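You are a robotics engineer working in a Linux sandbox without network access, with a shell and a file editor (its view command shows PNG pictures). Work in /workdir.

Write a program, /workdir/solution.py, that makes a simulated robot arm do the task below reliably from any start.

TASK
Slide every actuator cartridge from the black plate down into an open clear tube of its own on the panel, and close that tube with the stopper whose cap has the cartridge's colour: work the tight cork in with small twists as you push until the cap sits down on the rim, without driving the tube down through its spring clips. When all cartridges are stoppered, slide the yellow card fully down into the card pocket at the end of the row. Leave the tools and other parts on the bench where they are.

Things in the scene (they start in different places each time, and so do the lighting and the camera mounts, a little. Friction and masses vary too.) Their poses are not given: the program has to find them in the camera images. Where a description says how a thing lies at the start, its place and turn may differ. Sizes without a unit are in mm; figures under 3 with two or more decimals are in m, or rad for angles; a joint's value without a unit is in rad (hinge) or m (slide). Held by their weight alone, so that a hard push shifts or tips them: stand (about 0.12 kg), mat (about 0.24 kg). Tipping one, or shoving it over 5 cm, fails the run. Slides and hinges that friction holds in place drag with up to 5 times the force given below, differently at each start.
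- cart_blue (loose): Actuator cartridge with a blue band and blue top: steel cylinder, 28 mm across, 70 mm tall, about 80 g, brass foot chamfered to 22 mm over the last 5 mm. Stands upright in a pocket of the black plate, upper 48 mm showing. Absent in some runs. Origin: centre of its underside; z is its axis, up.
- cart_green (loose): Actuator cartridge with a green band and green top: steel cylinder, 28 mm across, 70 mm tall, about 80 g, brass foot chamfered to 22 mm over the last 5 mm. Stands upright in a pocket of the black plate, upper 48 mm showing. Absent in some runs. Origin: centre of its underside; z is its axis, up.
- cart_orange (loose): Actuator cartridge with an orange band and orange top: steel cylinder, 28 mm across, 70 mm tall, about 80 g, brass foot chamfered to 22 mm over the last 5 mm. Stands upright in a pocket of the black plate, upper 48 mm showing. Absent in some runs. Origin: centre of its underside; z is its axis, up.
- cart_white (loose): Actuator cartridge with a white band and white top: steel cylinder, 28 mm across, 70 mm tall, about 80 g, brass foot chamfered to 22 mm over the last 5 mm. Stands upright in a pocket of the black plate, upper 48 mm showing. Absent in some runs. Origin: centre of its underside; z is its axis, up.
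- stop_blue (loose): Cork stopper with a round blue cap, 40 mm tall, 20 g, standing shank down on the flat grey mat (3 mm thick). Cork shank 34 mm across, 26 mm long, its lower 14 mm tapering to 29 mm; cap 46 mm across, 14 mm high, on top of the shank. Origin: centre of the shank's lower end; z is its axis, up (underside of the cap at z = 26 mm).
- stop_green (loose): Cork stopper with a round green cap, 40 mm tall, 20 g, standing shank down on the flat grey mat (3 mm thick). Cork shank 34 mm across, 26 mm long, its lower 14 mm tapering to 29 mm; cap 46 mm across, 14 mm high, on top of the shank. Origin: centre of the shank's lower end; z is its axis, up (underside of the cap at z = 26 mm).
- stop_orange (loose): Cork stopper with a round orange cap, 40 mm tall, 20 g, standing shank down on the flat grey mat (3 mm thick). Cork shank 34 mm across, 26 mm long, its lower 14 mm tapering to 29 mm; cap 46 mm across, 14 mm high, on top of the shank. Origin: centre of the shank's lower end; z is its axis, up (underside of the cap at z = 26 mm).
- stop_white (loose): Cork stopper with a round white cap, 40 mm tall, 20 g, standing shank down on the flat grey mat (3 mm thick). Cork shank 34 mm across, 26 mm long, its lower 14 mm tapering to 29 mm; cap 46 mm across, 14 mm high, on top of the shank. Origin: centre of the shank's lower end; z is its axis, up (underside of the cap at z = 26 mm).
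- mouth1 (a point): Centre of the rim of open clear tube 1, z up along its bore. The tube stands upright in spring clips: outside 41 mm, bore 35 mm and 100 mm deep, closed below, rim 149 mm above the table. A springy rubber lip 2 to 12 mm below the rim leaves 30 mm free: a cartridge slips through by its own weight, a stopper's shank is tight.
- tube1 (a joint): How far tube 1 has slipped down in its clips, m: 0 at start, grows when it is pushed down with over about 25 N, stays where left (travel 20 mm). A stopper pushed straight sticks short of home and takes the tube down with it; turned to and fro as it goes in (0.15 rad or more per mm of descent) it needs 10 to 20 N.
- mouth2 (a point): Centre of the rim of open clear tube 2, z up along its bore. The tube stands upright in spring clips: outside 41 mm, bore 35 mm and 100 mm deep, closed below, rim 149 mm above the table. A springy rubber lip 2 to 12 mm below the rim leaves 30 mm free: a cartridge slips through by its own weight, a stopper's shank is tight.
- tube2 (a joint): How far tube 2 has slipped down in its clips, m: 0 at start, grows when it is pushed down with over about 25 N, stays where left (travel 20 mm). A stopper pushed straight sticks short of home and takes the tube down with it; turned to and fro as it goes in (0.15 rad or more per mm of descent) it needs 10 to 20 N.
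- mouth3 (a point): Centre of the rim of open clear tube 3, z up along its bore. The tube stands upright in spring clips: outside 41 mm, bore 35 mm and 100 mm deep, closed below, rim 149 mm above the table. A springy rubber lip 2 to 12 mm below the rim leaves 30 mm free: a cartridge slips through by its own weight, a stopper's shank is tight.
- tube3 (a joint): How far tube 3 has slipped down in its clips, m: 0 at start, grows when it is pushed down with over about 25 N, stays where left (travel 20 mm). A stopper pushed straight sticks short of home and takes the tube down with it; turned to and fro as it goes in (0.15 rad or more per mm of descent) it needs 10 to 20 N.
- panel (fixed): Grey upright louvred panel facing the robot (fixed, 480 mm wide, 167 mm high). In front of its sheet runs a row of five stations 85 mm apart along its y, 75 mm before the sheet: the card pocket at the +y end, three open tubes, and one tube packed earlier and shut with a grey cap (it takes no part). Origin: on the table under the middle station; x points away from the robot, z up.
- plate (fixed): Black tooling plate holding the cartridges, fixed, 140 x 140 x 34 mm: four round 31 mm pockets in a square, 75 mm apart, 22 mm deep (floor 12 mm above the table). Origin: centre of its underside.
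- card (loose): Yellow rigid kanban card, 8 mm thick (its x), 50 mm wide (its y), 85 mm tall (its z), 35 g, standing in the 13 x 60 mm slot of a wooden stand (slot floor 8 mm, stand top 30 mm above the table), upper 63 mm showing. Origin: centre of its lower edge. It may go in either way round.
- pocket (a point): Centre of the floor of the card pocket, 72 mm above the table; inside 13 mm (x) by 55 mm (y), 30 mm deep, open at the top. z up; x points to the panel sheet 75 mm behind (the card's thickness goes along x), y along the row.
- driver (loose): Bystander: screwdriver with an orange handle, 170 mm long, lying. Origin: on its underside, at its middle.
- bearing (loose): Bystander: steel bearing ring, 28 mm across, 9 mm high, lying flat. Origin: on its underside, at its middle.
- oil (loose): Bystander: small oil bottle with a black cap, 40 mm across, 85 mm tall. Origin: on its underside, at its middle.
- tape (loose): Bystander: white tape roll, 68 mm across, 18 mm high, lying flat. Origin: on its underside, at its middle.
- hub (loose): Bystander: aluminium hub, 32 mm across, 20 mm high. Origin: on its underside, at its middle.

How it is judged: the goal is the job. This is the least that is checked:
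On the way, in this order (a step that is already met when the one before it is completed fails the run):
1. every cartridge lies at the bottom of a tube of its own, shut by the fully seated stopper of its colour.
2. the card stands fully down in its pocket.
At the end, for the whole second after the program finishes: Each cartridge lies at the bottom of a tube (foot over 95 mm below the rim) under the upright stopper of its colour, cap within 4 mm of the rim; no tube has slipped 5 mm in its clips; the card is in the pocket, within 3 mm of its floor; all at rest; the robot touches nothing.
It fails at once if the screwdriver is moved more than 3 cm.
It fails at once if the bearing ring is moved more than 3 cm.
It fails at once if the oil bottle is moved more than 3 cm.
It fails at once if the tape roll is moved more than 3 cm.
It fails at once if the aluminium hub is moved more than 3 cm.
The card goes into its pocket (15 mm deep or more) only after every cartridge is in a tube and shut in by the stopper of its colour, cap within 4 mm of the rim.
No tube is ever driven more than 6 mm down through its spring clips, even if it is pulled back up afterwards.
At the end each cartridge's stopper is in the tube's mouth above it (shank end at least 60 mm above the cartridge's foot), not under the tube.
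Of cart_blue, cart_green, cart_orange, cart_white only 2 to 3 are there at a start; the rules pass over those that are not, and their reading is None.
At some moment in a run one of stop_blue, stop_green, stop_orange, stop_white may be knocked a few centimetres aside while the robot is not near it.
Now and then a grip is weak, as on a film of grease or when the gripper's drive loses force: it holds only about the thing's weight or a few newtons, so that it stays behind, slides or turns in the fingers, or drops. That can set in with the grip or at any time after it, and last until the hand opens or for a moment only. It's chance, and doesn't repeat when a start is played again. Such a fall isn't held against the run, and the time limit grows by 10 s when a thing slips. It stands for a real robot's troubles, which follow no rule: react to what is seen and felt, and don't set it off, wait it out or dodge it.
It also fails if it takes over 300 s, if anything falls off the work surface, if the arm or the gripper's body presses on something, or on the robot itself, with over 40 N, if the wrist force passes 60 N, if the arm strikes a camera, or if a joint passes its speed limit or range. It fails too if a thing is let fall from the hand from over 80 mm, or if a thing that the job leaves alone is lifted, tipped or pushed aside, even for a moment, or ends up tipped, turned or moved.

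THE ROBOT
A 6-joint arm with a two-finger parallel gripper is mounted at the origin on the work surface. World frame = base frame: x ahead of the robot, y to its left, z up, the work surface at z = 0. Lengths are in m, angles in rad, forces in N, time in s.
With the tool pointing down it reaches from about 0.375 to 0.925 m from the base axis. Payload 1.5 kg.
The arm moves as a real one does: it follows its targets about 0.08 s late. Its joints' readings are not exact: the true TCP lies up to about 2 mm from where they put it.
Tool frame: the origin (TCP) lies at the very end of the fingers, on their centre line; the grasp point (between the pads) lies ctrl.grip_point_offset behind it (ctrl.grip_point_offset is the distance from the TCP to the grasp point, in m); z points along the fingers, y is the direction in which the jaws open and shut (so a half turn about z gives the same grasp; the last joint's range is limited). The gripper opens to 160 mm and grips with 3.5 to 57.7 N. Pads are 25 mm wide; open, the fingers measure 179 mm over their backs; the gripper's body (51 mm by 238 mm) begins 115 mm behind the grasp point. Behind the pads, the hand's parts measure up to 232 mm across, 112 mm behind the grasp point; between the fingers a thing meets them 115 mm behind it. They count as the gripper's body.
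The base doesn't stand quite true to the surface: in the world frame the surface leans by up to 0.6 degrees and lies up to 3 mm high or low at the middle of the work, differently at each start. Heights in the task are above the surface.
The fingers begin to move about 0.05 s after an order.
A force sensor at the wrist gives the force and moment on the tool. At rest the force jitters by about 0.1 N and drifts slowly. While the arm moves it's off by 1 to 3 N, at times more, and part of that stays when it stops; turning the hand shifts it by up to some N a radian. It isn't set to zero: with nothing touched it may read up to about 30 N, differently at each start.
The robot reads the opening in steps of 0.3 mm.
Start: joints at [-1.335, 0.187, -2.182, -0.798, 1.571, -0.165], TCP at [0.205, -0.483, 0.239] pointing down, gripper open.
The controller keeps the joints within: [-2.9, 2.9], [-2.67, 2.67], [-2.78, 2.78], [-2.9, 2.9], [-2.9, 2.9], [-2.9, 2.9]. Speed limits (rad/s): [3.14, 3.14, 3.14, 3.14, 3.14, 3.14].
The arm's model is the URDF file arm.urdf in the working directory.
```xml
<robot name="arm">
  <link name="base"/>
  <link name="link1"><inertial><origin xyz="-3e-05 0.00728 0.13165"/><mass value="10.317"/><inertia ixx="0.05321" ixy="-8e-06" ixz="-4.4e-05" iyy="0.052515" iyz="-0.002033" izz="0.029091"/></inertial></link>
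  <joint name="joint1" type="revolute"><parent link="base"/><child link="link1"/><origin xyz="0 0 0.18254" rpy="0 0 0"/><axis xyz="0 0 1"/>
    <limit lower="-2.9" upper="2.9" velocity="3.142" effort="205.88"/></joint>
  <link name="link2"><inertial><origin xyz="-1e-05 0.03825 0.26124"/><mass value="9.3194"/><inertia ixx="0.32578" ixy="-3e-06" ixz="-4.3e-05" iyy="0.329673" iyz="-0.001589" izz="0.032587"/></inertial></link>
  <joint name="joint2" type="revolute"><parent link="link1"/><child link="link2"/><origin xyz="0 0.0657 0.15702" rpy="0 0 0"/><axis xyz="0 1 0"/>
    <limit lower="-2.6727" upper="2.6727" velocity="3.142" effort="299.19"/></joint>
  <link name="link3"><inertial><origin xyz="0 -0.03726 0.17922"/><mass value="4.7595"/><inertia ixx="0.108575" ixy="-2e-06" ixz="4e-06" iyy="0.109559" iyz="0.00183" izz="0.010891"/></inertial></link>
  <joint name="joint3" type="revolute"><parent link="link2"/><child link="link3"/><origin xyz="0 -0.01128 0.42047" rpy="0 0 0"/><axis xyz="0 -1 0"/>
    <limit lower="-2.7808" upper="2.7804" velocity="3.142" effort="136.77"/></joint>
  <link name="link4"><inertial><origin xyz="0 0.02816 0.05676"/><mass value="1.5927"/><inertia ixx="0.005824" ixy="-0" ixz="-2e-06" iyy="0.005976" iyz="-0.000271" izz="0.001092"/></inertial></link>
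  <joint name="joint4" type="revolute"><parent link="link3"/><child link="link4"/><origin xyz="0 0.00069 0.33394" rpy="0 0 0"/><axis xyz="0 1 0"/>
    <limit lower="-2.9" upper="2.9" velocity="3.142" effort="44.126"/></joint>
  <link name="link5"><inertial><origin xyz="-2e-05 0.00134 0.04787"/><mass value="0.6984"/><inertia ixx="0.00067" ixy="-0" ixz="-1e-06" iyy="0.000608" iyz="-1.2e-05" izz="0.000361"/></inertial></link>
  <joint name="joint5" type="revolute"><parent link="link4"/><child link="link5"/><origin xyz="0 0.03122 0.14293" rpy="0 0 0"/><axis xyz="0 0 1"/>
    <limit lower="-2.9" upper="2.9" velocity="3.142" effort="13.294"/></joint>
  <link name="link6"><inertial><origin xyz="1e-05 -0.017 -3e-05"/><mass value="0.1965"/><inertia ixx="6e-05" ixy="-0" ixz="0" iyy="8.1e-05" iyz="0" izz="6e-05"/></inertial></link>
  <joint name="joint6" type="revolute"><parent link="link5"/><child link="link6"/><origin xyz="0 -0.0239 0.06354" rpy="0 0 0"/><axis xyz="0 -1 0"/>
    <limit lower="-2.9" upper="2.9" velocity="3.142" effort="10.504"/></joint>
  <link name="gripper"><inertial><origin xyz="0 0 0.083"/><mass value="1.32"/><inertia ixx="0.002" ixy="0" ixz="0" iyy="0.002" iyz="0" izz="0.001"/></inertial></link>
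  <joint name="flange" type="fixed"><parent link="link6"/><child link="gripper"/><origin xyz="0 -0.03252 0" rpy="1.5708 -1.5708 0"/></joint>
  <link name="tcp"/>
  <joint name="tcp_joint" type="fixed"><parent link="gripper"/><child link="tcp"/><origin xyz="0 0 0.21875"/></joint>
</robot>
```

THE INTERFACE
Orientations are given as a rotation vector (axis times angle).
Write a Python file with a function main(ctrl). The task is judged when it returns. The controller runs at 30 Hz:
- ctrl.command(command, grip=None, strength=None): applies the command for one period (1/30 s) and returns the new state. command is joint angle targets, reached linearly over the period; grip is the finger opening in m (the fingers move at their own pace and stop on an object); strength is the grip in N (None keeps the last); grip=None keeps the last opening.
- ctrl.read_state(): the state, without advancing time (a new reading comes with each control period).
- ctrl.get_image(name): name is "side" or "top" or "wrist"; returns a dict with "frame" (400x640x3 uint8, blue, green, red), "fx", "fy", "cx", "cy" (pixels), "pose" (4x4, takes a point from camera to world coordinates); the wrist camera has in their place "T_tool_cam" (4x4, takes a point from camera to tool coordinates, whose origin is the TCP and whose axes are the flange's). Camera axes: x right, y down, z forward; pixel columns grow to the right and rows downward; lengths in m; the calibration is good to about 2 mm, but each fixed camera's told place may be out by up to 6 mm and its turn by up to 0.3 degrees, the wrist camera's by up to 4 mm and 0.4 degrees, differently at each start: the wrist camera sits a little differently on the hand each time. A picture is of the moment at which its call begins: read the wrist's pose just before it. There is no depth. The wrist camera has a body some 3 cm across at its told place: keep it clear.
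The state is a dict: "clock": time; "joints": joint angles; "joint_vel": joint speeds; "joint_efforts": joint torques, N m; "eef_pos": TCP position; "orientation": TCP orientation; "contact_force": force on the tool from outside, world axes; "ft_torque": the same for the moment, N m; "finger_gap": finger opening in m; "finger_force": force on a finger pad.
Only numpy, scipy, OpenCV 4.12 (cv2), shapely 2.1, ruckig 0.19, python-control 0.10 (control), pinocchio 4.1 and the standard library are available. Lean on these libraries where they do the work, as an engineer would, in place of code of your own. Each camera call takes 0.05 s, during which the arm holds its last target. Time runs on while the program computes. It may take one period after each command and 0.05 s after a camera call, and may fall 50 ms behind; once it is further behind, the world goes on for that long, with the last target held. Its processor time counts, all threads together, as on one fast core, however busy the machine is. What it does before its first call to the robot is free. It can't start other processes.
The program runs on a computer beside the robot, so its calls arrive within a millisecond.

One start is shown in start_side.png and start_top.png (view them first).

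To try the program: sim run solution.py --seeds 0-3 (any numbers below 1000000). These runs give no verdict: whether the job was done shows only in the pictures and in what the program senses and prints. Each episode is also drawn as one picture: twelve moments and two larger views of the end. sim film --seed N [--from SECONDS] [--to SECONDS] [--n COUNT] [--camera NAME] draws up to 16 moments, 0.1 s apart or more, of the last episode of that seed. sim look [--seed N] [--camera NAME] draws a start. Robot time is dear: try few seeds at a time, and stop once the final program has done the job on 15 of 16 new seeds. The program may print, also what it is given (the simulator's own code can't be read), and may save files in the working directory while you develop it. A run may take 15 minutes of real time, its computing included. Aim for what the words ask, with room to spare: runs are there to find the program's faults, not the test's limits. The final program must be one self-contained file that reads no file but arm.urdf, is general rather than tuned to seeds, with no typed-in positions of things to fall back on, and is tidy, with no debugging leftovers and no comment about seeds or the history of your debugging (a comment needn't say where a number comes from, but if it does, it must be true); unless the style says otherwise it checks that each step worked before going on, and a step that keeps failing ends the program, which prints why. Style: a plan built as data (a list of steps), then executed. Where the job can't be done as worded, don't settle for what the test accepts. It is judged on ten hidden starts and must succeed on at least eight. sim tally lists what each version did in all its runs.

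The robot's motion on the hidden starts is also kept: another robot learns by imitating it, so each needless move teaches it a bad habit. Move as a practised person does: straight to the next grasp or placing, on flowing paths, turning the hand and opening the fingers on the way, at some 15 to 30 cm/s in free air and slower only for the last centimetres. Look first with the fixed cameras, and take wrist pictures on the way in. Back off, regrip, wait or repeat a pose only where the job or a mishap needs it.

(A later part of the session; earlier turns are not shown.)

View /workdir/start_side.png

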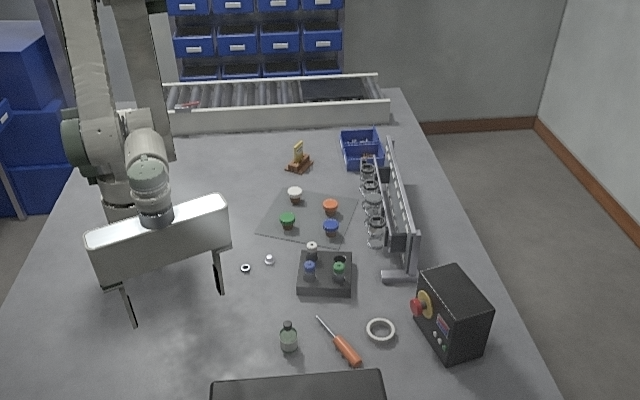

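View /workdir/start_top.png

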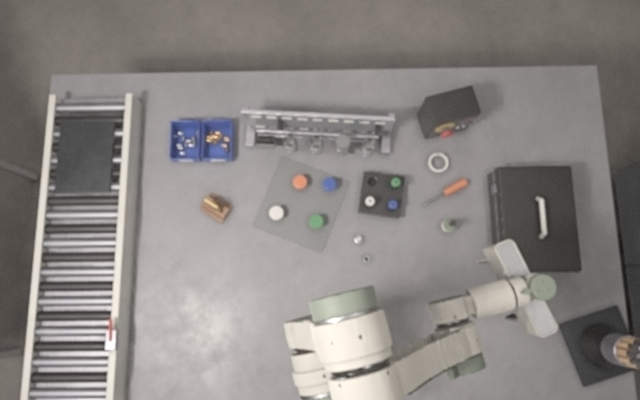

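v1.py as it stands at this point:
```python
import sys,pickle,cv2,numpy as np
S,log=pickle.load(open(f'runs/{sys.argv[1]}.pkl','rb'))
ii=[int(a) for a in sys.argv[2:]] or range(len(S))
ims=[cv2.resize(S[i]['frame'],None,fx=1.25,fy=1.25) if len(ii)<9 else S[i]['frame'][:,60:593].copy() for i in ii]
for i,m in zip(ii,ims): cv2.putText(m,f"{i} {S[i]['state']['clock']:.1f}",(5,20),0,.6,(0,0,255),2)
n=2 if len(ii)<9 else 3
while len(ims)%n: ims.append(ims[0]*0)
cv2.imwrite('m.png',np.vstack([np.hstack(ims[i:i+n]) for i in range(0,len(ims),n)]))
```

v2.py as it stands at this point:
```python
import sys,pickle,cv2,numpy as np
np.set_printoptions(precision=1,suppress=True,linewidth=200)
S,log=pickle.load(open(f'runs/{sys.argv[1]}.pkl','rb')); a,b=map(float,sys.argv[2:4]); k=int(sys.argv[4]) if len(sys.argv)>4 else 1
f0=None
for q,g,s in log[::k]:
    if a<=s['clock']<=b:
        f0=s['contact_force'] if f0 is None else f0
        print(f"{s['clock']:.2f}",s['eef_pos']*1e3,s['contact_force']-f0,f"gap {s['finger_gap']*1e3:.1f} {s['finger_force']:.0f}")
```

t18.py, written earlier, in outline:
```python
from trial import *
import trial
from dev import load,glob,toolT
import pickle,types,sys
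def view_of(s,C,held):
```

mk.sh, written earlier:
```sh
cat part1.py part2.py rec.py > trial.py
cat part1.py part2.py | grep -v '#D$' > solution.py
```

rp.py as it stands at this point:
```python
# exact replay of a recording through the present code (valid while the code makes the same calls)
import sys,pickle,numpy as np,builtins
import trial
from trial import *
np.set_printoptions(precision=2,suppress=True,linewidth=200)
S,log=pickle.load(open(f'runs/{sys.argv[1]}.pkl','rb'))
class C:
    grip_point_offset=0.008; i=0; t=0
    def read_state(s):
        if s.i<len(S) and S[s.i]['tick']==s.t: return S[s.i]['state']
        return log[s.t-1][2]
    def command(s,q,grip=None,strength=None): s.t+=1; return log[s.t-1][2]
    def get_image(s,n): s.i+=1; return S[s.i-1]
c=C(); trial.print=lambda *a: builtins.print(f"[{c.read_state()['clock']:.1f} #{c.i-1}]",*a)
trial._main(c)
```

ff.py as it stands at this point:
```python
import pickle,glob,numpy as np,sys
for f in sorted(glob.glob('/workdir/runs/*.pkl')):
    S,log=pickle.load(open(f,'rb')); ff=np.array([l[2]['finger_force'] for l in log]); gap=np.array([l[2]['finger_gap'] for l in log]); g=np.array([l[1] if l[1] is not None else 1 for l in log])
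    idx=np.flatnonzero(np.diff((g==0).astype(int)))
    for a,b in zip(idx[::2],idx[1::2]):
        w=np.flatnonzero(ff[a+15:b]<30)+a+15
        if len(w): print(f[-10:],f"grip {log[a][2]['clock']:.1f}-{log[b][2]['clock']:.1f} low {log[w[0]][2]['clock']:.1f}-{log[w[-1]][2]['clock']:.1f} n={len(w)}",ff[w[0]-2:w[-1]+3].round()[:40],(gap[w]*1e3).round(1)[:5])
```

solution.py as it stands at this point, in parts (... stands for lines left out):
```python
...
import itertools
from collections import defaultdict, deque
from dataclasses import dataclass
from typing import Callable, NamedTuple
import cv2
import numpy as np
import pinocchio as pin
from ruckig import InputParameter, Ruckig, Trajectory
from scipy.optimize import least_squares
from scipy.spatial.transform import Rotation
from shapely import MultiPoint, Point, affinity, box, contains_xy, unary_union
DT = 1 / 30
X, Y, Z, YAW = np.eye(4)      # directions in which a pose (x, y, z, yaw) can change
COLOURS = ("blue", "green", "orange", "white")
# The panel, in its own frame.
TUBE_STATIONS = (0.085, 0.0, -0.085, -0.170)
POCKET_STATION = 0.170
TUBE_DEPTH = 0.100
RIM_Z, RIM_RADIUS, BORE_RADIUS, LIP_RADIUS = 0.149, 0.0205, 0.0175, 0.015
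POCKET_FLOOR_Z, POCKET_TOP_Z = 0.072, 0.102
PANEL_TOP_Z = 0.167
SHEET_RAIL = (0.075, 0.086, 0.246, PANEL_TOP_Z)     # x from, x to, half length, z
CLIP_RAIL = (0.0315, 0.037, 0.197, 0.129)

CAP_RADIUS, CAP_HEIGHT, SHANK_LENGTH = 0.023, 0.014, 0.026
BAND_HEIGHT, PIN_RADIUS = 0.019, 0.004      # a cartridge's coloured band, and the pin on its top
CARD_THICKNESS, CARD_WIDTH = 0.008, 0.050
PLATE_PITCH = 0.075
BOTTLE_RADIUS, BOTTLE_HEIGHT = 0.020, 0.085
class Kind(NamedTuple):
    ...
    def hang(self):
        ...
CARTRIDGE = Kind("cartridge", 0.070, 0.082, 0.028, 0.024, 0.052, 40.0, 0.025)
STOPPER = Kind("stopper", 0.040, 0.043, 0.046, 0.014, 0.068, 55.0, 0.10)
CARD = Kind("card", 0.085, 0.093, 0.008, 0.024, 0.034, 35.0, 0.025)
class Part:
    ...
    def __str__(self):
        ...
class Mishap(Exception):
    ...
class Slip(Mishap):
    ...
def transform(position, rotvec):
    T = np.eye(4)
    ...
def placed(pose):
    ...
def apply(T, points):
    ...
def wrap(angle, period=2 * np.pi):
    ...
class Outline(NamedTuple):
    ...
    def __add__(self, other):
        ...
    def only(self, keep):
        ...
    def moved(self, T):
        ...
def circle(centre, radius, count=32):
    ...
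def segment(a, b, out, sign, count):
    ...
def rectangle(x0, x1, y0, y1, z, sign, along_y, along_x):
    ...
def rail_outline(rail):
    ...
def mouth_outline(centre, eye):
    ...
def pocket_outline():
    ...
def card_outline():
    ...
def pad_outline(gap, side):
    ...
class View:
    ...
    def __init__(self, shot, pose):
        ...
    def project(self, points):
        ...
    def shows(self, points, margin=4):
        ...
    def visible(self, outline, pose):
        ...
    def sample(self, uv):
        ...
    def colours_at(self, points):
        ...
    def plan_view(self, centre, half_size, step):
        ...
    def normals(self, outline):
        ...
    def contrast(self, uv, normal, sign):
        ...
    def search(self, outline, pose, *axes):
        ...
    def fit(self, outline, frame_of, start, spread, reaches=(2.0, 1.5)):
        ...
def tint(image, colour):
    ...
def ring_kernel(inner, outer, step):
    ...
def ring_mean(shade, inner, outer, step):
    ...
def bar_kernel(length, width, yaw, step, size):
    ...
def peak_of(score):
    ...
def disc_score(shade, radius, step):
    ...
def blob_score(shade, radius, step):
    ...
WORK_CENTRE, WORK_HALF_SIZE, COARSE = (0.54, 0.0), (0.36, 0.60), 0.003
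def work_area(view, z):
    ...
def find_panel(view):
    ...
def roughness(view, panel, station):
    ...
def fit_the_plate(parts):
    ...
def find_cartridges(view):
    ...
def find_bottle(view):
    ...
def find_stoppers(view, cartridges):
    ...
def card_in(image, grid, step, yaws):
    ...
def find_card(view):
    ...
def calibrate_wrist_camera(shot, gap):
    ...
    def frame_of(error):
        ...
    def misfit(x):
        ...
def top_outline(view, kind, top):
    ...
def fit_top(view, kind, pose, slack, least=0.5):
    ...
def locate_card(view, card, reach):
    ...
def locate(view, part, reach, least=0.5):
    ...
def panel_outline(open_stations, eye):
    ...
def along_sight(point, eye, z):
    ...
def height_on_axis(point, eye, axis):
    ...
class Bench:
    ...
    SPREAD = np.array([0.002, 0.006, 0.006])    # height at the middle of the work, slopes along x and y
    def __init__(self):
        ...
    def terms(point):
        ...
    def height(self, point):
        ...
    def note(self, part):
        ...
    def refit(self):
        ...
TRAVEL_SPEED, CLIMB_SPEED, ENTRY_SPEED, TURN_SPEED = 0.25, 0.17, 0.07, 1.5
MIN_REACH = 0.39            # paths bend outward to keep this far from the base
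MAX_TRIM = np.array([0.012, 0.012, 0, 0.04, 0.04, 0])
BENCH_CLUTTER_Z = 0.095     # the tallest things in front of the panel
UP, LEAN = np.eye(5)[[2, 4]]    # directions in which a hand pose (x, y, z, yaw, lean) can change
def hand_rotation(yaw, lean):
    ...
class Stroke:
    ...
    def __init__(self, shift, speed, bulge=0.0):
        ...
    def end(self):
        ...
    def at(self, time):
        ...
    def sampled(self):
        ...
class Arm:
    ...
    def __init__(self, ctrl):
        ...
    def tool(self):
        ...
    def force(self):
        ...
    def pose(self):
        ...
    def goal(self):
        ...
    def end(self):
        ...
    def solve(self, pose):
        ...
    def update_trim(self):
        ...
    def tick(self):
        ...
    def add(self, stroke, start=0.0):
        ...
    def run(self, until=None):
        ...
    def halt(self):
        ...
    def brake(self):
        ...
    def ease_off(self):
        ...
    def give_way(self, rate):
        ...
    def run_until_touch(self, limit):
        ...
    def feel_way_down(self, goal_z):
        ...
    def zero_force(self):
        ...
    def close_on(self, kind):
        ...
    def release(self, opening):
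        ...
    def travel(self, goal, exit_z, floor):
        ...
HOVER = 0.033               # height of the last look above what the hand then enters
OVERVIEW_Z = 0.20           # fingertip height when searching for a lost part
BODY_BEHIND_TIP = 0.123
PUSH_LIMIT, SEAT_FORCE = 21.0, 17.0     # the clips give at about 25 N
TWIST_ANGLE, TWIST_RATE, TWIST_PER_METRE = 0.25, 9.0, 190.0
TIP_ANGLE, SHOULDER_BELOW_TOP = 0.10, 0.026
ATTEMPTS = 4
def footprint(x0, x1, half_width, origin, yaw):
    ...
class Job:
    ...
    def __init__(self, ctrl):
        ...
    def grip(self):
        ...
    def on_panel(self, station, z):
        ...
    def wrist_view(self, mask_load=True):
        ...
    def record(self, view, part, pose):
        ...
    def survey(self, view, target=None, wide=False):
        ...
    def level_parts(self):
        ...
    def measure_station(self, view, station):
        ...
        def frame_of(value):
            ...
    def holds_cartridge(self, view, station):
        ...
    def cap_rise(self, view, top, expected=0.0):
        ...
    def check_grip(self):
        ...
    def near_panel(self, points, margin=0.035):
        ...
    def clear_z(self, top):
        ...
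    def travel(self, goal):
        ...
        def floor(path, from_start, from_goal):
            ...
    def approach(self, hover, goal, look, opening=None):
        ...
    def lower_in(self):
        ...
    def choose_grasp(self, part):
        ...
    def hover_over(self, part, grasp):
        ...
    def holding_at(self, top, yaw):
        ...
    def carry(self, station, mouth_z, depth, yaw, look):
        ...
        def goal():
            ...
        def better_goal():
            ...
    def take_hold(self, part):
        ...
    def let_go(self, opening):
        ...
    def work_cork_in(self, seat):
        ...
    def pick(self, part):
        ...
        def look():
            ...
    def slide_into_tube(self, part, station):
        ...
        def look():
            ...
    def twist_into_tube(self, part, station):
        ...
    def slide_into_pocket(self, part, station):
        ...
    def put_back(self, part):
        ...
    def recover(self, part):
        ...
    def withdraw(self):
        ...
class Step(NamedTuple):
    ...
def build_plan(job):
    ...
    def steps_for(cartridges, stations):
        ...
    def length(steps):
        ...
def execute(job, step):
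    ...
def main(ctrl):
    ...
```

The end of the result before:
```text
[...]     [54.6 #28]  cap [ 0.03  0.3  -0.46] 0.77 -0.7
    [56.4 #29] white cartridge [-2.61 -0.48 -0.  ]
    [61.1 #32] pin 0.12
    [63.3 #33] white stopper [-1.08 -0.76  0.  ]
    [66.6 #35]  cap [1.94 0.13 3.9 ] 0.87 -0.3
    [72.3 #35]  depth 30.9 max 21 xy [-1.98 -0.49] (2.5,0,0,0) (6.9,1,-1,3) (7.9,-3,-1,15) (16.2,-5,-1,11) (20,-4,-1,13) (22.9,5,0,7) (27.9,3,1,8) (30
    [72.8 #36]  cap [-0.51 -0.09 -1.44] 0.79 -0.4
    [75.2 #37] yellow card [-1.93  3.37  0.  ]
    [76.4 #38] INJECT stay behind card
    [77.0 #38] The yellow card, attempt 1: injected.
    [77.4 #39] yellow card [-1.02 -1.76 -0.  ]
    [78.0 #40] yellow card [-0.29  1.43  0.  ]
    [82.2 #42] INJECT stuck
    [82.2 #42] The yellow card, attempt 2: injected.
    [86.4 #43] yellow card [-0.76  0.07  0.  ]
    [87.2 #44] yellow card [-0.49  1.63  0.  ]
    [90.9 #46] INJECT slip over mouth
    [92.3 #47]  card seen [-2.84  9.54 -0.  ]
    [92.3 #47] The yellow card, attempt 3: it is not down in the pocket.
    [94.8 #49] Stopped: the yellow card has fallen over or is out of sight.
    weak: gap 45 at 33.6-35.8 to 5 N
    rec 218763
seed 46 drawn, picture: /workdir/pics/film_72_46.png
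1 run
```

```bash
cd /workdir && python3 - <<'E'
import pickle,numpy as np
S,log=pickle.load(open('runs/218763.pkl','rb')); F=np.array([l[2]['contact_force'] for l in log]); t=np.array([l[2]['clock'] for l in log]); F-=F[5]
n=np.linalg.norm(F,axis=1); i=n.argmax(); print(t[i],F[i]); print([(round(a,1),round(b)) for a,b in zip(t[n>24],n[n>24])])
E
python3 v1.py 218763 46 47 48 49;  python3 v2.py 218763 90.8 93.6 3
```

View /workdir/m.png

```text
91.5917 [-5.68125516  8.39263999 33.68107071]
[(np.float64(44.2), 27), (np.float64(91.5), 25), (np.float64(91.5), 26), (np.float64(91.5), 29), (np.float64(91.6), 33), (np.float64(91.6), 35)]
90.88 [679.4 138.7 192.4] [0. 0. 0.] gap 7.8 35
91.03 [681.4 138.6 188.1] [-0.  -0.1  0.4] gap 7.8 35
91.12 [681.3 138.  182.9] [ 0.3 -0.1  0.9] gap 7.8 35
91.22 [677.5 136.3 173.6] [-0.  -0.4  0.1] gap 7.8 35
91.33 [677.4 136.1 166.8] [ 0.1 -0.5  1. ] gap 7.8 35
91.42 [681.2 136.5 163.9] [-5.8  0.6 20. ] gap 7.8 35
91.53 [684.4 139.3 162. ] [-6.   5.2 28.7] gap 8.5 36
91.62 [685.2 140.9 158.6] [ 4.1 11.1 10.9] gap 9.5 0
91.72 [671.4 133.8 138.7] [-0.4  1.1 -1.4] gap 11.6 2
91.83 [671.6 134.8 137.1] [0.6 0.3 0.2] gap 11.9 0
91.92 [675.1 134.8 138. ] [ 0.6 -0.5  1. ] gap 11.9 0
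92.03 [676.6 136.  138.1] [ 0.6 -0.3  0.6] gap 11.9 0
92.12 [677.2 136.5 138.1] [ 0.5 -0.3  0.6] gap 12.6 0
92.22 [677.4 136.9 138.2] [ 0.3 -0.4  0.5] gap 27.3 0
92.38 [677.5 137.1 138.2] [ 0.2 -0.3  0.5] gap 33.8 0
92.47 [677.5 137.1 138.1] [ 0.2 -0.3  0.4] gap 34.1 0
92.62 [677.5 137.1 138.1] [ 0.2 -0.3  0.5] gap 34.1 0
92.72 [677.5 137.1 138.1] [ 0.3 -0.4  0.4] gap 34.1 0
92.83 [676.6 136.9 139. ] [ 0.6 -0.2 -0.9] gap 34.1 0
92.92 [675.8 136.9 147.4] [ 0.3  0.3 -1.5] gap 34.1 0
93.03 [678.3 137.1 165.1] [ 1.  -0.2  0.4] gap 34.1 0
93.12 [678.  137.4 183.1] [ 1.2 -0.5  0.9] gap 34.1 0
93.22 [672.1 140.6 197.9] [ 2.1 -0.3  1.5] gap 34.1 0
93.33 [656.8 148.5 204.4] [ 2.4 -0.2  1.1] gap 34.1 0
93.42 [634.4 159.  203.8] [-0.1 -1.4  0.8] gap 34.1 0
93.53 [611.  170.4 203. ] [ 0.4 -0.8  0.9] gap 34.1 0
```

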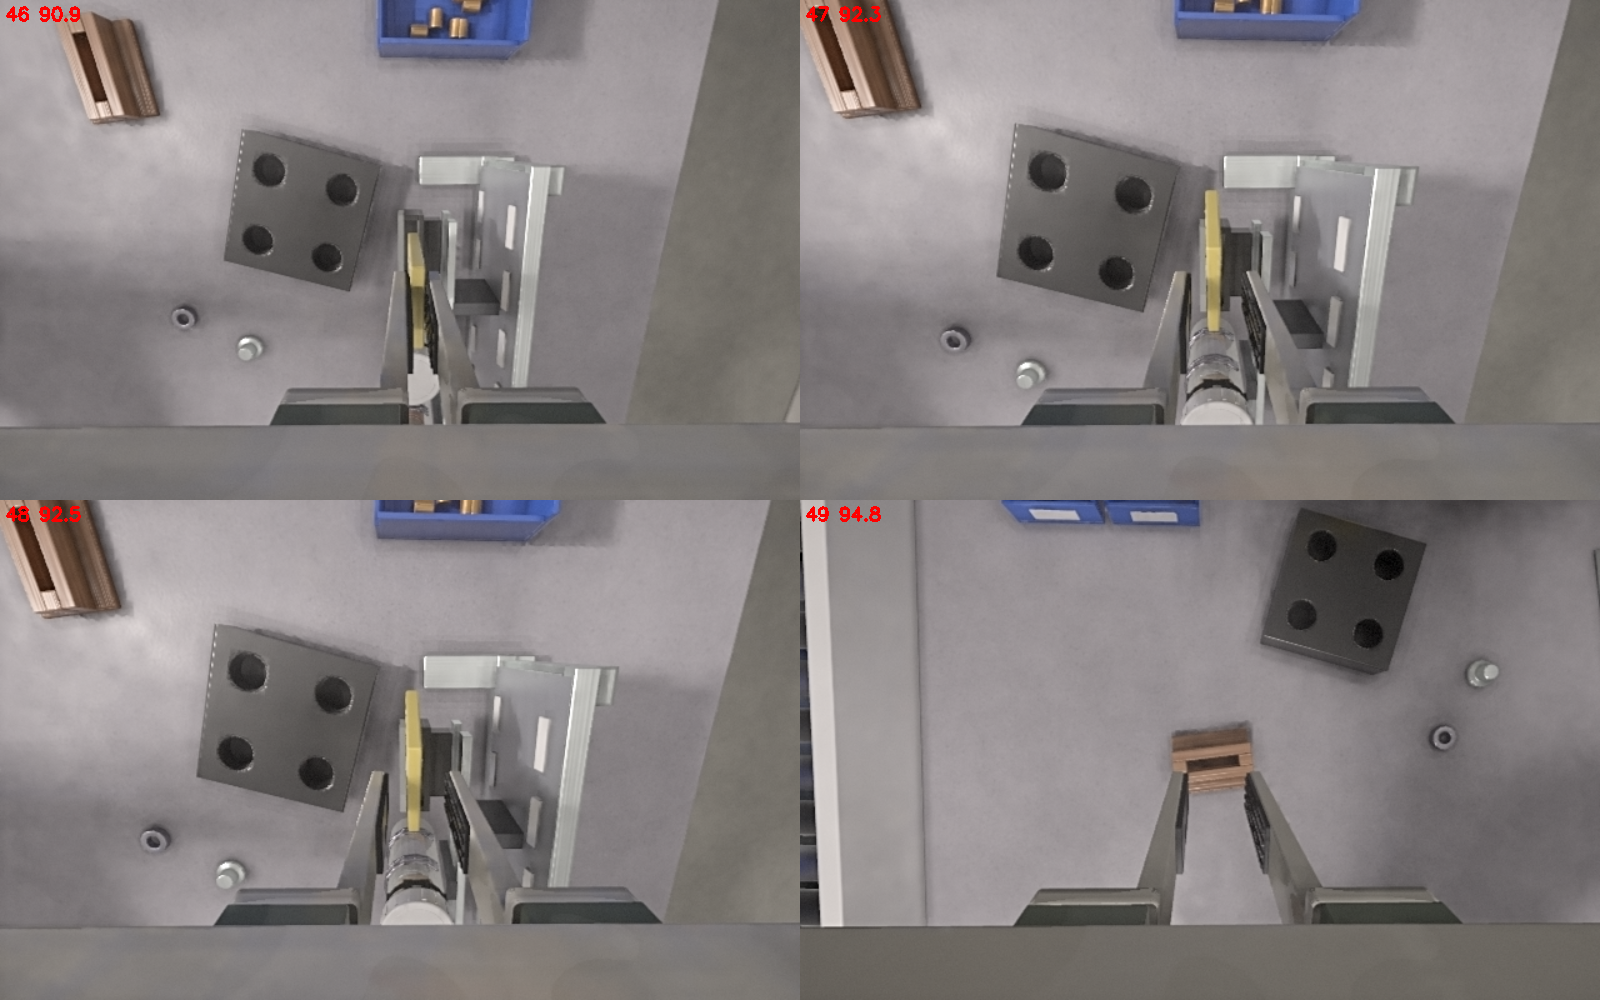

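```bash
cd /workdir && cat > t20.py <<'E'
from t18 import *
import builtins
ims=[]
for k,L,log,p0,C,op in runs():
    op=list(op); job=types.SimpleNamespace(panel=p0.copy(),panel_eye=None,open_stations=op,bench=Bench(),level_parts=None)
    job.level_parts=job.bench.refit; job.on_panel=lambda s,z:Job.on_panel(job,s,z); trial.print=lambda *a:None
    for i,s in enumerate(L):
        if s['name']!='wrist' or i<2: continue
        st=s['state']; loc=apply(np.linalg.inv(placed(job.panel)),st['eef_pos']); gap=st['finger_gap']
        if abs(loc[0])>.025 or loc[2]<.14: continue
        stn=min(TUBE_STATIONS+(.17,),key=lambda x:abs(x-loc[1])); v=view_of(s,C,st['finger_force']>1)
        if .025<gap<.03 and st['finger_force']>1: Job.measure_station(job,v,stn); nxt=i+1
        elif job.panel_eye is not None and i==nxt: Job.measure_station(job,v,stn)
        elif .043<gap<.047 and stn in op: op.remove(stn)
        elif gap<.01:
            pickle.dump((s,C,job.panel.copy(),job.on_panel(.17,RIM_Z),list(op),L[i+1]),open(f'data/card_{k}_{i}.pk','wb'))
E
python3 t20.py; cat > t21.py <<'E'
from t18 import *
ims=[]
for f in sorted(glob.glob('data/card_*.pk')):
    s,C,panel,place,op,s2=pickle.load(open(f,'rb')); v=view_of(s,C,True)
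    eye=apply(np.linalg.inv(placed(panel)),v.eye); o=v.visible(panel_outline(op,eye),panel).moved(transform((0,-.17,-RIM_Z),(0,0,0))); pose=np.r_[place,panel[3]]
    p,_=v.search(o,pose,(X,.003,.001),(Y,.002,.001),(YAW,.006,.003)); p,ag=v.fit(o,placed,p,(.002,.0015,1e-6,.004),(1.5,1.25,1.25))
    d=apply(np.linalg.inv(placed(pose)),p[:3]); print(f[10:],d[:2]*1e3,round((p[3]-pose[3])*1e3,1),round(ag,2),eye*1e3)
    K=3; im=cv2.resize(s['frame'],None,fx=K,fy=K,interpolation=cv2.INTER_CUBIC)
    for P,c in((pose,(0,255,0)),(p,(0,0,255))):
        for u in v.project(apply(placed(P),o.points)): cv2.circle(im,tuple(((u+.5)*K-.5).round().astype(int)),2,c,-1)
    ims.append(im[330:1030,880:1400]); cv2.putText(ims[-1],f[10:],(5,20),0,.7,(0,255,255),2)
ims=ims[5:13]; cv2.imwrite('m.png',np.vstack([np.hstack(ims[i:i+4]) for i in (0,4)]))
E
python3 t21.py
```

View /workdir/m.png

```text
194828_28.pk [-2.5 -0.9] -6.7 0.68 [ -8.4 253.2 387.6]
205939_28.pk [-0.5  0.4] -1.0 0.63 [ -8.7 256.3 391.6]
210320_20.pk [-0.5 -1.5] -5.9 0.54 [ -6.3 255.8 393. ]
214109_28.pk [-1.2  0. ] -5.3 0.57 [ -7.2 255.1 396.7]
218763_42.pk [-0.2 -1.5] -6.4 0.52 [ -7.6 252.  392.7]
218763_46.pk [-0.4 -1.7] -6.1 0.52 [ -7.7 253.3 392.9]
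219409_28.pk [-1.4 -1.4] -3.9 0.62 [ -6.5 255.6 388.1]
221627_20.pk [-0.9 -2.9] 2.6 0.5 [ -8.5 253.5 392.5]
223316_20.pk [ 0.1 -1.4] -5.1 0.59 [ -6.5 257.  392.5]
228274_28.pk [-1.7 -1.3] -4.5 0.61 [ -5.5 254.3 396.8]
228475_28.pk [-0.1 -1.5] -1.8 0.52 [ -8.5 252.  391.2]
233562_20.pk [-0.3 -2. ] -5.6 0.52 [ -7.5 251.5 391.6]
236368_38.pk [-1.4 -0.8] -6.0 0.65 [ -7.  252.9 395. ]
236368_42.pk [-1.4  0.4] -1.6 0.59 [ -7.7 251.5 395. ]
```

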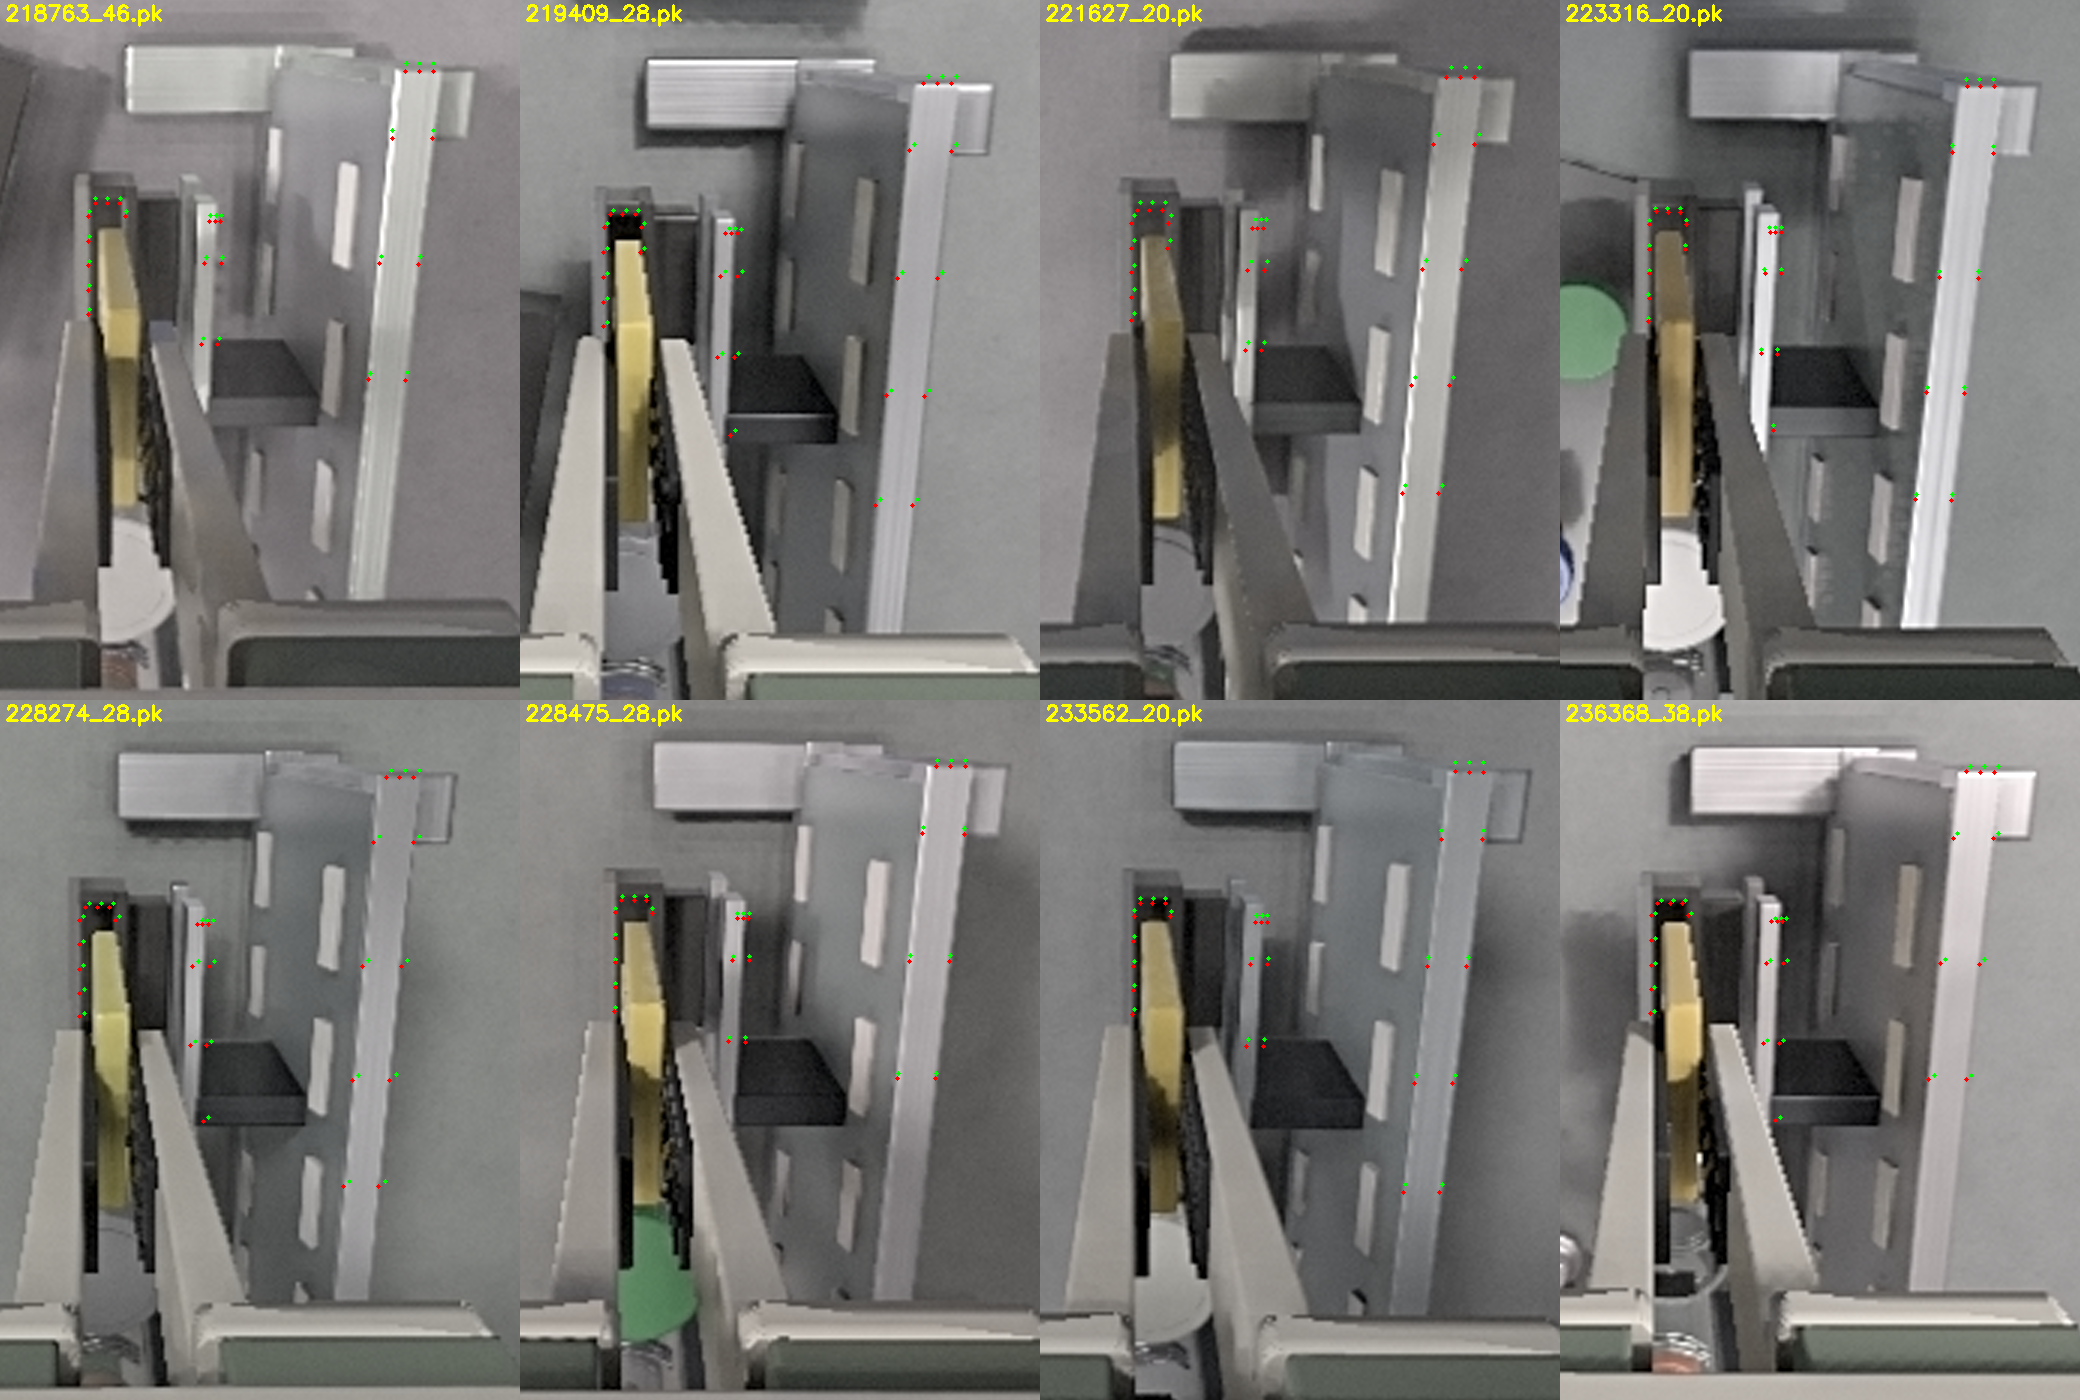

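```bash
cd /workdir && sed 's/import trial/import exp as trial/; s/from trial/from exp/' rp.py > rp2.py && python3 rp2.py 218763 2>&1 | tail -14; python3 v2.py 218763 90.4 91.45 1; cat > t22.py <<'E'
from t18 import *
def prof(v,T,z,xs,ys,axis):
    G=np.stack(np.meshgrid(xs,ys,[z],indexing='ij'),-1)[:,:,0]; P=apply(T,G); g=v.sample(v.project(P)).mean(2)
    if not v.shows(P).all(): return [np.nan]*2
    d=np.diff(g.mean(1-axis)); c=(xs,ys)[axis]; m=(c[1:]+c[:-1])/2
    return [m[d.argmax()]*1e3,m[d.argmin()]*1e3]
def report(v,T,ys):
    return np.array(prof(v,T,.1225,np.arange(.026,.040,.00025),ys,0)+prof(v,T,.1225,np.linspace(.031,.0345,4),np.arange(.194,.204,.00025),1)[1:]+prof(v,T,.167,np.linspace(.077,.084,5),np.arange(.24,.25,.00025),1)[1:]+prof(v,T,.102,np.linspace(-.004,.004,5),np.arange(.193,.201,.00025),1)[:1]+prof(v,T,.102,np.arange(-.0095,-.0045,.00025),np.linspace(.165,.19,8),0)[1:])
for f in sorted(glob.glob('data/card_*.pk')):
    s,C,panel,place,op,s2=pickle.load(open(f,'rb')); v=view_of(s,C,True); v0=View(s,v.pose)
    o=v.visible(rail_outline(SHEET_RAIL).only(np.arange(34)<28),panel).moved(transform((0,-.17,-RIM_Z),(0,0,0))); pose=np.r_[place,panel[3]]
    p,_=v.search(o,pose,(X,.003,.001)); p,ag=v.fit(o,placed,p,(.002,1e-6,1e-6,.004),(1.5,1.25,1.25)); T=placed(p)@transform((0,-.17,-RIM_Z),(0,0,0))
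    print('side ',apply(np.linalg.inv(placed(pose)),p[:3])[:1]*1e3,round((p[3]-pose[3])*1e3,1),report(v0,T,np.linspace(.16,.19,10)))
for k,L,log,p0,C,op in runs():
    for i,s in enumerate(L[:6]):
        if i<4: continue
        st=s['state']; loc=apply(np.linalg.inv(placed(p0)),st['eef_pos'])
        if abs(loc[0])>.025 or loc[2]<.14 or loc[1]<-.1: continue
        v=view_of(s,C,st['finger_force']>5); eye=apply(np.linalg.inv(placed(p0)),v.eye); o=None
        for t in op: m=mouth_outline(np.array([0,t,RIM_Z]),eye); o=m if o is None else o+m
        o=v.visible(o,p0); p,_=v.search(v.visible(rail_outline(SHEET_RAIL),p0),p0,(X,.014,.001),(YAW,.024,.002)); p,_=v.search(o,p,(X,.005,.001),(Y,.014,.001),(Z+X*eye[0]/(eye[2]-RIM_Z),.004,.002))
        p,ag=v.fit(o,placed,p,(.002,.002,.003,.002),(1.5,1.25,1.25))
        if ag>.6: print('front',eye*1e3,report(View(s,v.pose),placed(p),np.linspace(-.05,.1,30)))
E
python3 t22.py
```

```text
[77.4 #39] yellow card [-1.02 -1.76 -0.  ]
[77.9 #40] yellow card [-0.29  1.43  0.  ]
[78.9 #41]  close [-0.   -1.42  0.  ] [1.67 0.  ]
[81.6 #42] station 0.17 [-1.92 -1.73 -0.    3.34 -0.  ] 0.44 [-0.98 -0.39  5.18] -0.0
[82.2 #42] INJECT stuck
[82.2 #42] The yellow card, attempt 2: injected.
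[86.4 #43] yellow card [-0.76  0.07  0.  ]
[87.2 #44] yellow card [-0.49  1.63  0.  ]
[88.1 #45]  close [ 0.5 -1.6 -0. ] [1.71 0.  ]
[90.9 #46] station 0.17 [-1.82 -1.41 -0.    0.75 -0.  ] 0.6 [-0.98 -0.39  5.18] -0.0
[90.9 #46] INJECT slip over mouth
[92.3 #47]  card seen [-2.84  9.54 -0.  ]
[92.3 #47] The yellow card, attempt 3: it is not down in the pocket.
[94.8 #49] Stopped: the yellow card has fallen over or is out of sight.
90.41 [662.4 145.4 239.2] [0. 0. 0.] gap 7.8 35
90.44 [667.3 143.  237.7] [ 0.5  0.3 -0.1] gap 7.8 35
90.47 [671.  141.1 235.1] [1.4 0.1 0.1] gap 7.8 35
90.51 [673.6 139.7 231.6] [ 0.8 -0.   0.4] gap 7.8 35
90.54 [675.4 138.8 227.4] [ 0.3 -0.4 -0. ] gap 7.8 35
90.58 [676.3 138.3 222.6] [-0.2 -0.5 -1. ] gap 7.8 35
90.61 [677.  138.2 217.9] [-0.7 -0.  -0.8] gap 7.8 35
90.64 [677.4 138.3 213.3] [-0.6 -0.  -1.1] gap 7.8 35
90.67 [677.5 138.5 208.8] [-0.5  0.3 -0.4] gap 7.8 35
90.71 [677.4 138.5 204.4] [-1.3  0.8 -1.1] gap 7.8 35
90.74 [677.2 138.4 200.3] [-0.8  0.7 -1.8] gap 7.8 35
90.78 [677.2 138.3 196.9] [-1.4  0.3 -2.4] gap 7.8 35
90.81 [677.5 138.3 194.5] [-0.9  0.3 -2.2] gap 7.8 35
90.84 [678.2 138.5 193.1] [-1.3  0.4 -2. ] gap 7.8 35
90.88 [679.4 138.7 192.4] [-1.4  0.7 -1.1] gap 7.8 35
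90.96 [681.6 138.7 190.2] [-0.5  0.8 -0.8] gap 7.8 35
90.99 [681.2 138.5 188.9] [-1.8  0.3 -2. ] gap 7.8 35
91.03 [681.4 138.6 188.1] [-1.4  0.6 -0.8] gap 7.8 35
91.06 [682.1 138.8 187.2] [-0.4  0.9  0.4] gap 7.8 35
91.09 [682.1 138.6 185.5] [-0.4  0.7  0.7] gap 7.8 35
91.12 [681.3 138.  182.9] [-1.1  0.6 -0.3] gap 7.8 35
91.16 [679.9 137.3 179.8] [-0.9  0.7 -0.6] gap 7.8 35
91.19 [678.5 136.7 176.6] [-1.3  0.3 -0.9] gap 7.8 35
91.22 [677.5 136.3 173.6] [-1.4  0.3 -1. ] gap 7.8 35
91.26 [677.1 136.1 171.1] [-1.7 -0.2 -1. ] gap 7.8 35
91.29 [677.1 136.1 168.9] [-1.5  0.2 -0.7] gap 7.8 35
91.33 [677.4 136.1 166.8] [-1.3  0.2 -0.1] gap 7.8 35
91.36 [677.8 136.2 164.7] [-0.8  0.4 -0.3] gap 7.8 35
91.39 [679.4 136.3 164. ] [-4.2  1.1 11.3] gap 7.8 35
91.42 [681.2 136.5 163.9] [-7.2  1.2 18.9] gap 7.8 35
side  [-2.5] 1.1 [ 30.1  36.4 199.9 244.4 197.1  -6.1]
side  [-0.5] -0.4 [ 30.1  35.9 199.4 244.4 197.9  -6.6]
side  [-0.2] 0.8 [ 29.4  35.6 199.4 244.1 197.6  -7.4]
side  [-1.2] 0.5 [ 29.9  35.6 202.4 244.1 197.4  -6.9]
side  [-0.5] 0.4 [ 29.9  35.6 199.4 243.6 197.1  -6.1]
side  [-0.6] 0.8 [ 29.9  35.9 199.6 243.6 197.9  -6.1]
side  [-1.5] 3.1 [ 30.4  36.4 198.6 243.9 199.6  -5.4]
side  [-1.5] 0.4 [ 29.9  35.9 198.6 243.1 200.9  -5.9]
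side  [0.] -1.4 [ 29.4  35.9 200.6 244.1 197.6  -6.6]
side  [-1.8] -0.9 [ 30.1  35.9 200.6 244.1 197.4  -5.9]
side  [-0.3] 0.0 [ 29.6  35.6 199.6 244.4 198.1  -6.4]
side  [0.1] -0.3 [ 29.4  35.4 199.4 243.4 197.9  -6.6]
side  [-1.6] -0.1 [ 30.1  36.4 203.4 244.9 197.9  -6.1]
side  [-1.6] 0.0 [ 30.1  36.4 200.9 245.1 197.9  -6.1]
front [ 84.  -83.4 421.3] [ 30.1  35.9 195.9   nan 199.1  -5.6]
front [ 86.1 -80.2 352.4] [ 30.1  35.9   nan   nan 199.1  -5.9]
front [ 95.5  14.6 426.8] [ 30.4  36.4 199.1 244.6 200.9  -6.1]
front [ 96.1  14.5 352.5] [ 29.9  36.1 199.4   nan 197.4  -6.4]
front [ 86.1  90.7 420.7] [ 37.6  35.9 200.6 245.9 199.4  -7.1]
front [ 87.4  90.8 347.6] [ 38.9  35.6 200.6 245.6 198.9  -7.1]
front [ 83.  -77.  421.1] [ 30.4  36.1 199.9   nan 197.6  -5.9]
front [ 88.5 -76.7 352.6] [ 30.4  36.1   nan   nan 198.4  -5.6]
front [ 83.   94.5 353.8] [ 30.1  35.9 199.4 244.4 200.9  -6.9]
front [ 79.7 -74.  424.5] [ 30.6  36.1 200.1   nan 197.9  -6.4]
front [ 83.1 -73.1 354.2] [ 30.6  35.9   nan   nan 198.4  -7.1]
front [ 87.8 102.1 422.5] [ 30.6  35.4 199.1 244.4 200.9  -6.6]
front [ 90.2 103.9 355. ] [ 30.1  35.6 197.9 246.6 196.9  -6.4]
front [ 76.6 -67.5 426.7] [ 29.6  36.1 198.6   nan 197.1  -6.6]
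front [ 80.6 -70.2 355.5] [ 30.1  36.1   nan   nan 197.1  -6.4]
front [ 83.3 -67.7 423.1] [ 30.9  36.1 197.1   nan 200.4  -6.4]
front [ 85.7 -70.8 353.3] [ 30.4  35.9   nan   nan 200.6  -5.9]
front [ 72.4 -79.2 423.7] [ 30.6  35.9 198.4   nan 200.9  -4.9]
front [ 89.1 -77.  353.4] [ 30.6  35.9   nan   nan 200.9  -6.6]
front [ 80.9 -87.5 423.5] [ 30.1  36.1 201.4   nan 197.6  -6.6]
front [ 86.1 -85.1 354.4] [ 30.1  36.4   nan   nan 198.6  -6.4]
front [ 92.5 -72.9 427.7] [ 29.9  35.4 196.9   nan 195.9  -6.1]
front [ 98.2 -70.7 357.9] [ 30.1  35.4   nan   nan 195.9  -6.9]
front [ 81.  -78.  423.5] [ 30.6  35.9 199.4   nan 196.6  -5.9]
front [ 84.4 -74.2 354.2] [ 30.6  35.9   nan   nan 200.9  -6.4]
front [ 89.5 -85.3 423.2] [ 30.6  35.9 200.4   nan 198.1  -5.9]
front [ 91.3 -82.3 352.1] [ 30.1  35.9   nan   nan 198.9  -5.9]
front [ 77.2 -85.6 426.2] [ 28.9  35.6 200.1   nan 197.9  -5.6]
front [ 89.7 -76.9 357.1] [ 30.1  35.9   nan   nan 198.1  -5.9]
```

```bash
cd /workdir && sed -i 's/^SHEET_RAIL = (0.075, 0.086, 0.246,/SHEET_RAIL = (0.075, 0.086, 0.244,/; s/^CLIP_RAIL = .*/CLIP_RAIL = (0.030, 0.036, 0.200, 0.1225)/' part1.py && sh mk.sh && grep -n "_RAIL =" solution.py && python3 t21.py && cat > t23.py <<'E'
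import trial, old1, glob, pickle, numpy as np
np.set_printoptions(precision=1,suppress=True)
for f in sorted(glob.glob('data/*.pkl')+glob.glob('runs/*.pkl')):
    L=pickle.load(open(f,'rb')); L=L[0] if isinstance(L,tuple) else L
    s=[x for x in L if x['name']=='top'][0]; v=trial.View(s,s['pose']); a=trial.find_panel(v); b=old1.find_panel(v)
    r=sorted((trial.roughness(v,a,t),t) for t in trial.TUBE_STATIONS); rb=min((old1.roughness(v,b,t),t) for t in trial.TUBE_STATIONS)
    print(f[-10:],(a-b)*1e3,r[0][1]==rb[1],round(r[0][0],3),round(r[1][0],3))
E
python3 t23.py
```

```text
31:SHEET_RAIL = (0.075, 0.086, 0.244, PANEL_TOP_Z)     # x from, x to, half length, z
32:CLIP_RAIL = (0.030, 0.036, 0.200, 0.1225)
194828_28.pk [-2.2  0.2] 3.3 1.0 [ -8.4 253.2 387.6]
205939_28.pk [-0.3  0.2] -2.4 0.96 [ -8.7 256.3 391.6]
210320_20.pk [-0.6  0.2] -4.0 0.96 [ -6.3 255.8 393. ]
214109_28.pk [-1.4 -0.1] 0.0 0.93 [ -7.2 255.1 396.7]
218763_42.pk [-0.4 -0.1] -1.6 0.96 [ -7.6 252.  392.7]
218763_46.pk [-0.5  0. ] -4.4 0.96 [ -7.7 253.3 392.9]
219409_28.pk [-1.2 -1. ] 6.9 0.83 [ -6.5 255.6 388.1]
221627_20.pk [-1.2 -0.8] 1.1 0.96 [ -8.5 253.5 392.5]
223316_20.pk [0.  0.2] -2.4 0.97 [ -6.5 257.  392.5]
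228274_28.pk [-1.7  0.6] -4.6 1.0 [ -5.5 254.3 396.8]
228475_28.pk [-0.2  0.2] 1.3 1.0 [ -8.5 252.  391.2]
233562_20.pk [-0.3 -0.1] -5.5 0.96 [ -7.5 251.5 391.6]
236368_38.pk [-1.2  0.4] 3.1 1.0 [ -7.  252.9 395. ]
236368_42.pk [-1.4  0.7] 1.0 0.96 [ -7.7 251.5 395. ]
188265.pkl [1.6 0.1 0.  5. ] True 0.027 0.165
ata/p2.pkl [ 1.3 -0.2  0.   0. ] True 0.012 0.133
209497.pkl [ 1.5 -0.1  0.   0. ] True 0.019 0.116
248256.pkl [ 1.5 -0.   0.   5. ] True 0.014 0.079
194234.pkl [ 1.5  1.   0.  -5. ] True 0.02 0.105
199430.pkl [ 1.5 -0.1  0.   5. ] True 0.016 0.217
199657.pkl [1.5 2.8 0.  0. ] True 0.021 0.109
200864.pkl [1.5 2.  0.  0. ] True 0.012 0.099
203651.pkl [ 1.5 -0.2  0.  10. ] True 0.01 0.123
205939.pkl [1.5 0.8 0.  0. ] True 0.02 0.096
207869.pkl [ 1.3 -0.1  0.   5. ] True 0.023 0.167
210433.pkl [1.7 0.1 0.  5. ] True 0.015 0.112
210837.pkl [1.5 2.  0.  0. ] True 0.011 0.132
212713.pkl [1.5 0.9 0.  0. ] True 0.009 0.103
216062.pkl [ 2.7 -0.2  0.   5. ] True 0.011 0.215
217268.pkl [ 1.5 -1.1  0.   5. ] True 0.019 0.126
219656.pkl [ 0.6 -0.1  0.   0. ] True 0.012 0.082
221627.pkl [1.5 1.  0.  5. ] True 0.014 0.105
221735.pkl [ 1.9 -0.2  0.  15. ] True 0.017 0.117
222678.pkl [2.9 0.2 0.  5. ] True 0.016 0.112
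223316.pkl [ 1.5 -3.2  0.   5. ] True 0.011 0.111
233562.pkl [2.6 0.9 0.  5. ] True 0.013 0.092
234525.pkl [2.4 0.9 0.  5. ] True 0.018 0.123
238533.pkl [2.4 0.1 0.  0. ] True 0.013 0.084
242687.pkl [ 1.5 -0.1  0.   5. ] True 0.019 0.088
243299.pkl [ 1.6 -0.1  0.   0. ] True 0.016 0.091
245910.pkl [ 1.7 -0.2  0.   0. ] True 0.021 0.097
247506.pkl [0.5 0.9 0.  5. ] True 0.017 0.094
194828.pkl [1.7 0.2 0.  5. ] True 0.017 0.146
199657.pkl [1.5 2.8 0.  0. ] True 0.021 0.109
203651.pkl [ 1.5 -0.2  0.  10. ] True 0.01 0.123
205939.pkl [1.5 0.8 0.  0. ] True 0.02 0.096
207710.pkl [ 1.3 -0.2  0.   0. ] True 0.012 0.133
207869.pkl [ 1.3 -0.1  0.   5. ] True 0.023 0.167
210320.pkl [ 2.3  0.1  0.  15. ] True 0.017 0.077
212713.pkl [1.5 0.9 0.  0. ] True 0.009 0.103
213320.pkl [0.5 0.  0.  5. ] True 0.019 0.08
214109.pkl [1.5 1.2 0.  5. ] True 0.01 0.095
218763.pkl [1.5 1.1 0.  0. ] True 0.019 0.093
219409.pkl [1.5 0.2 0.  0. ] True 0.012 0.138
219462.pkl [1.5 2.1 0.  0. ] True 0.018 0.147
221627.pkl [1.5 1.  0.  5. ] True 0.014 0.105
222678.pkl [2.9 0.2 0.  5. ] True 0.016 0.112
223316.pkl [ 1.5 -3.2  0.   5. ] True 0.011 0.111
228274.pkl [ 2.3 -0.2  0.   5. ] True 0.015 0.099
228475.pkl [ 0.5 -0.8  0.   5. ] True 0.017 0.089
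233562.pkl [2.6 0.9 0.  5. ] True 0.013 0.092
236368.pkl [ 1.3 -0.2  0.   5. ] True 0.017 0.097
239636.pkl [ 0.5  1.2  0.  10. ] True 0.021 0.093
243299.pkl [ 1.6 -0.1  0.   0. ] True 0.016 0.091
247506.pkl [0.5 0.9 0.  5. ] True 0.017 0.094
```

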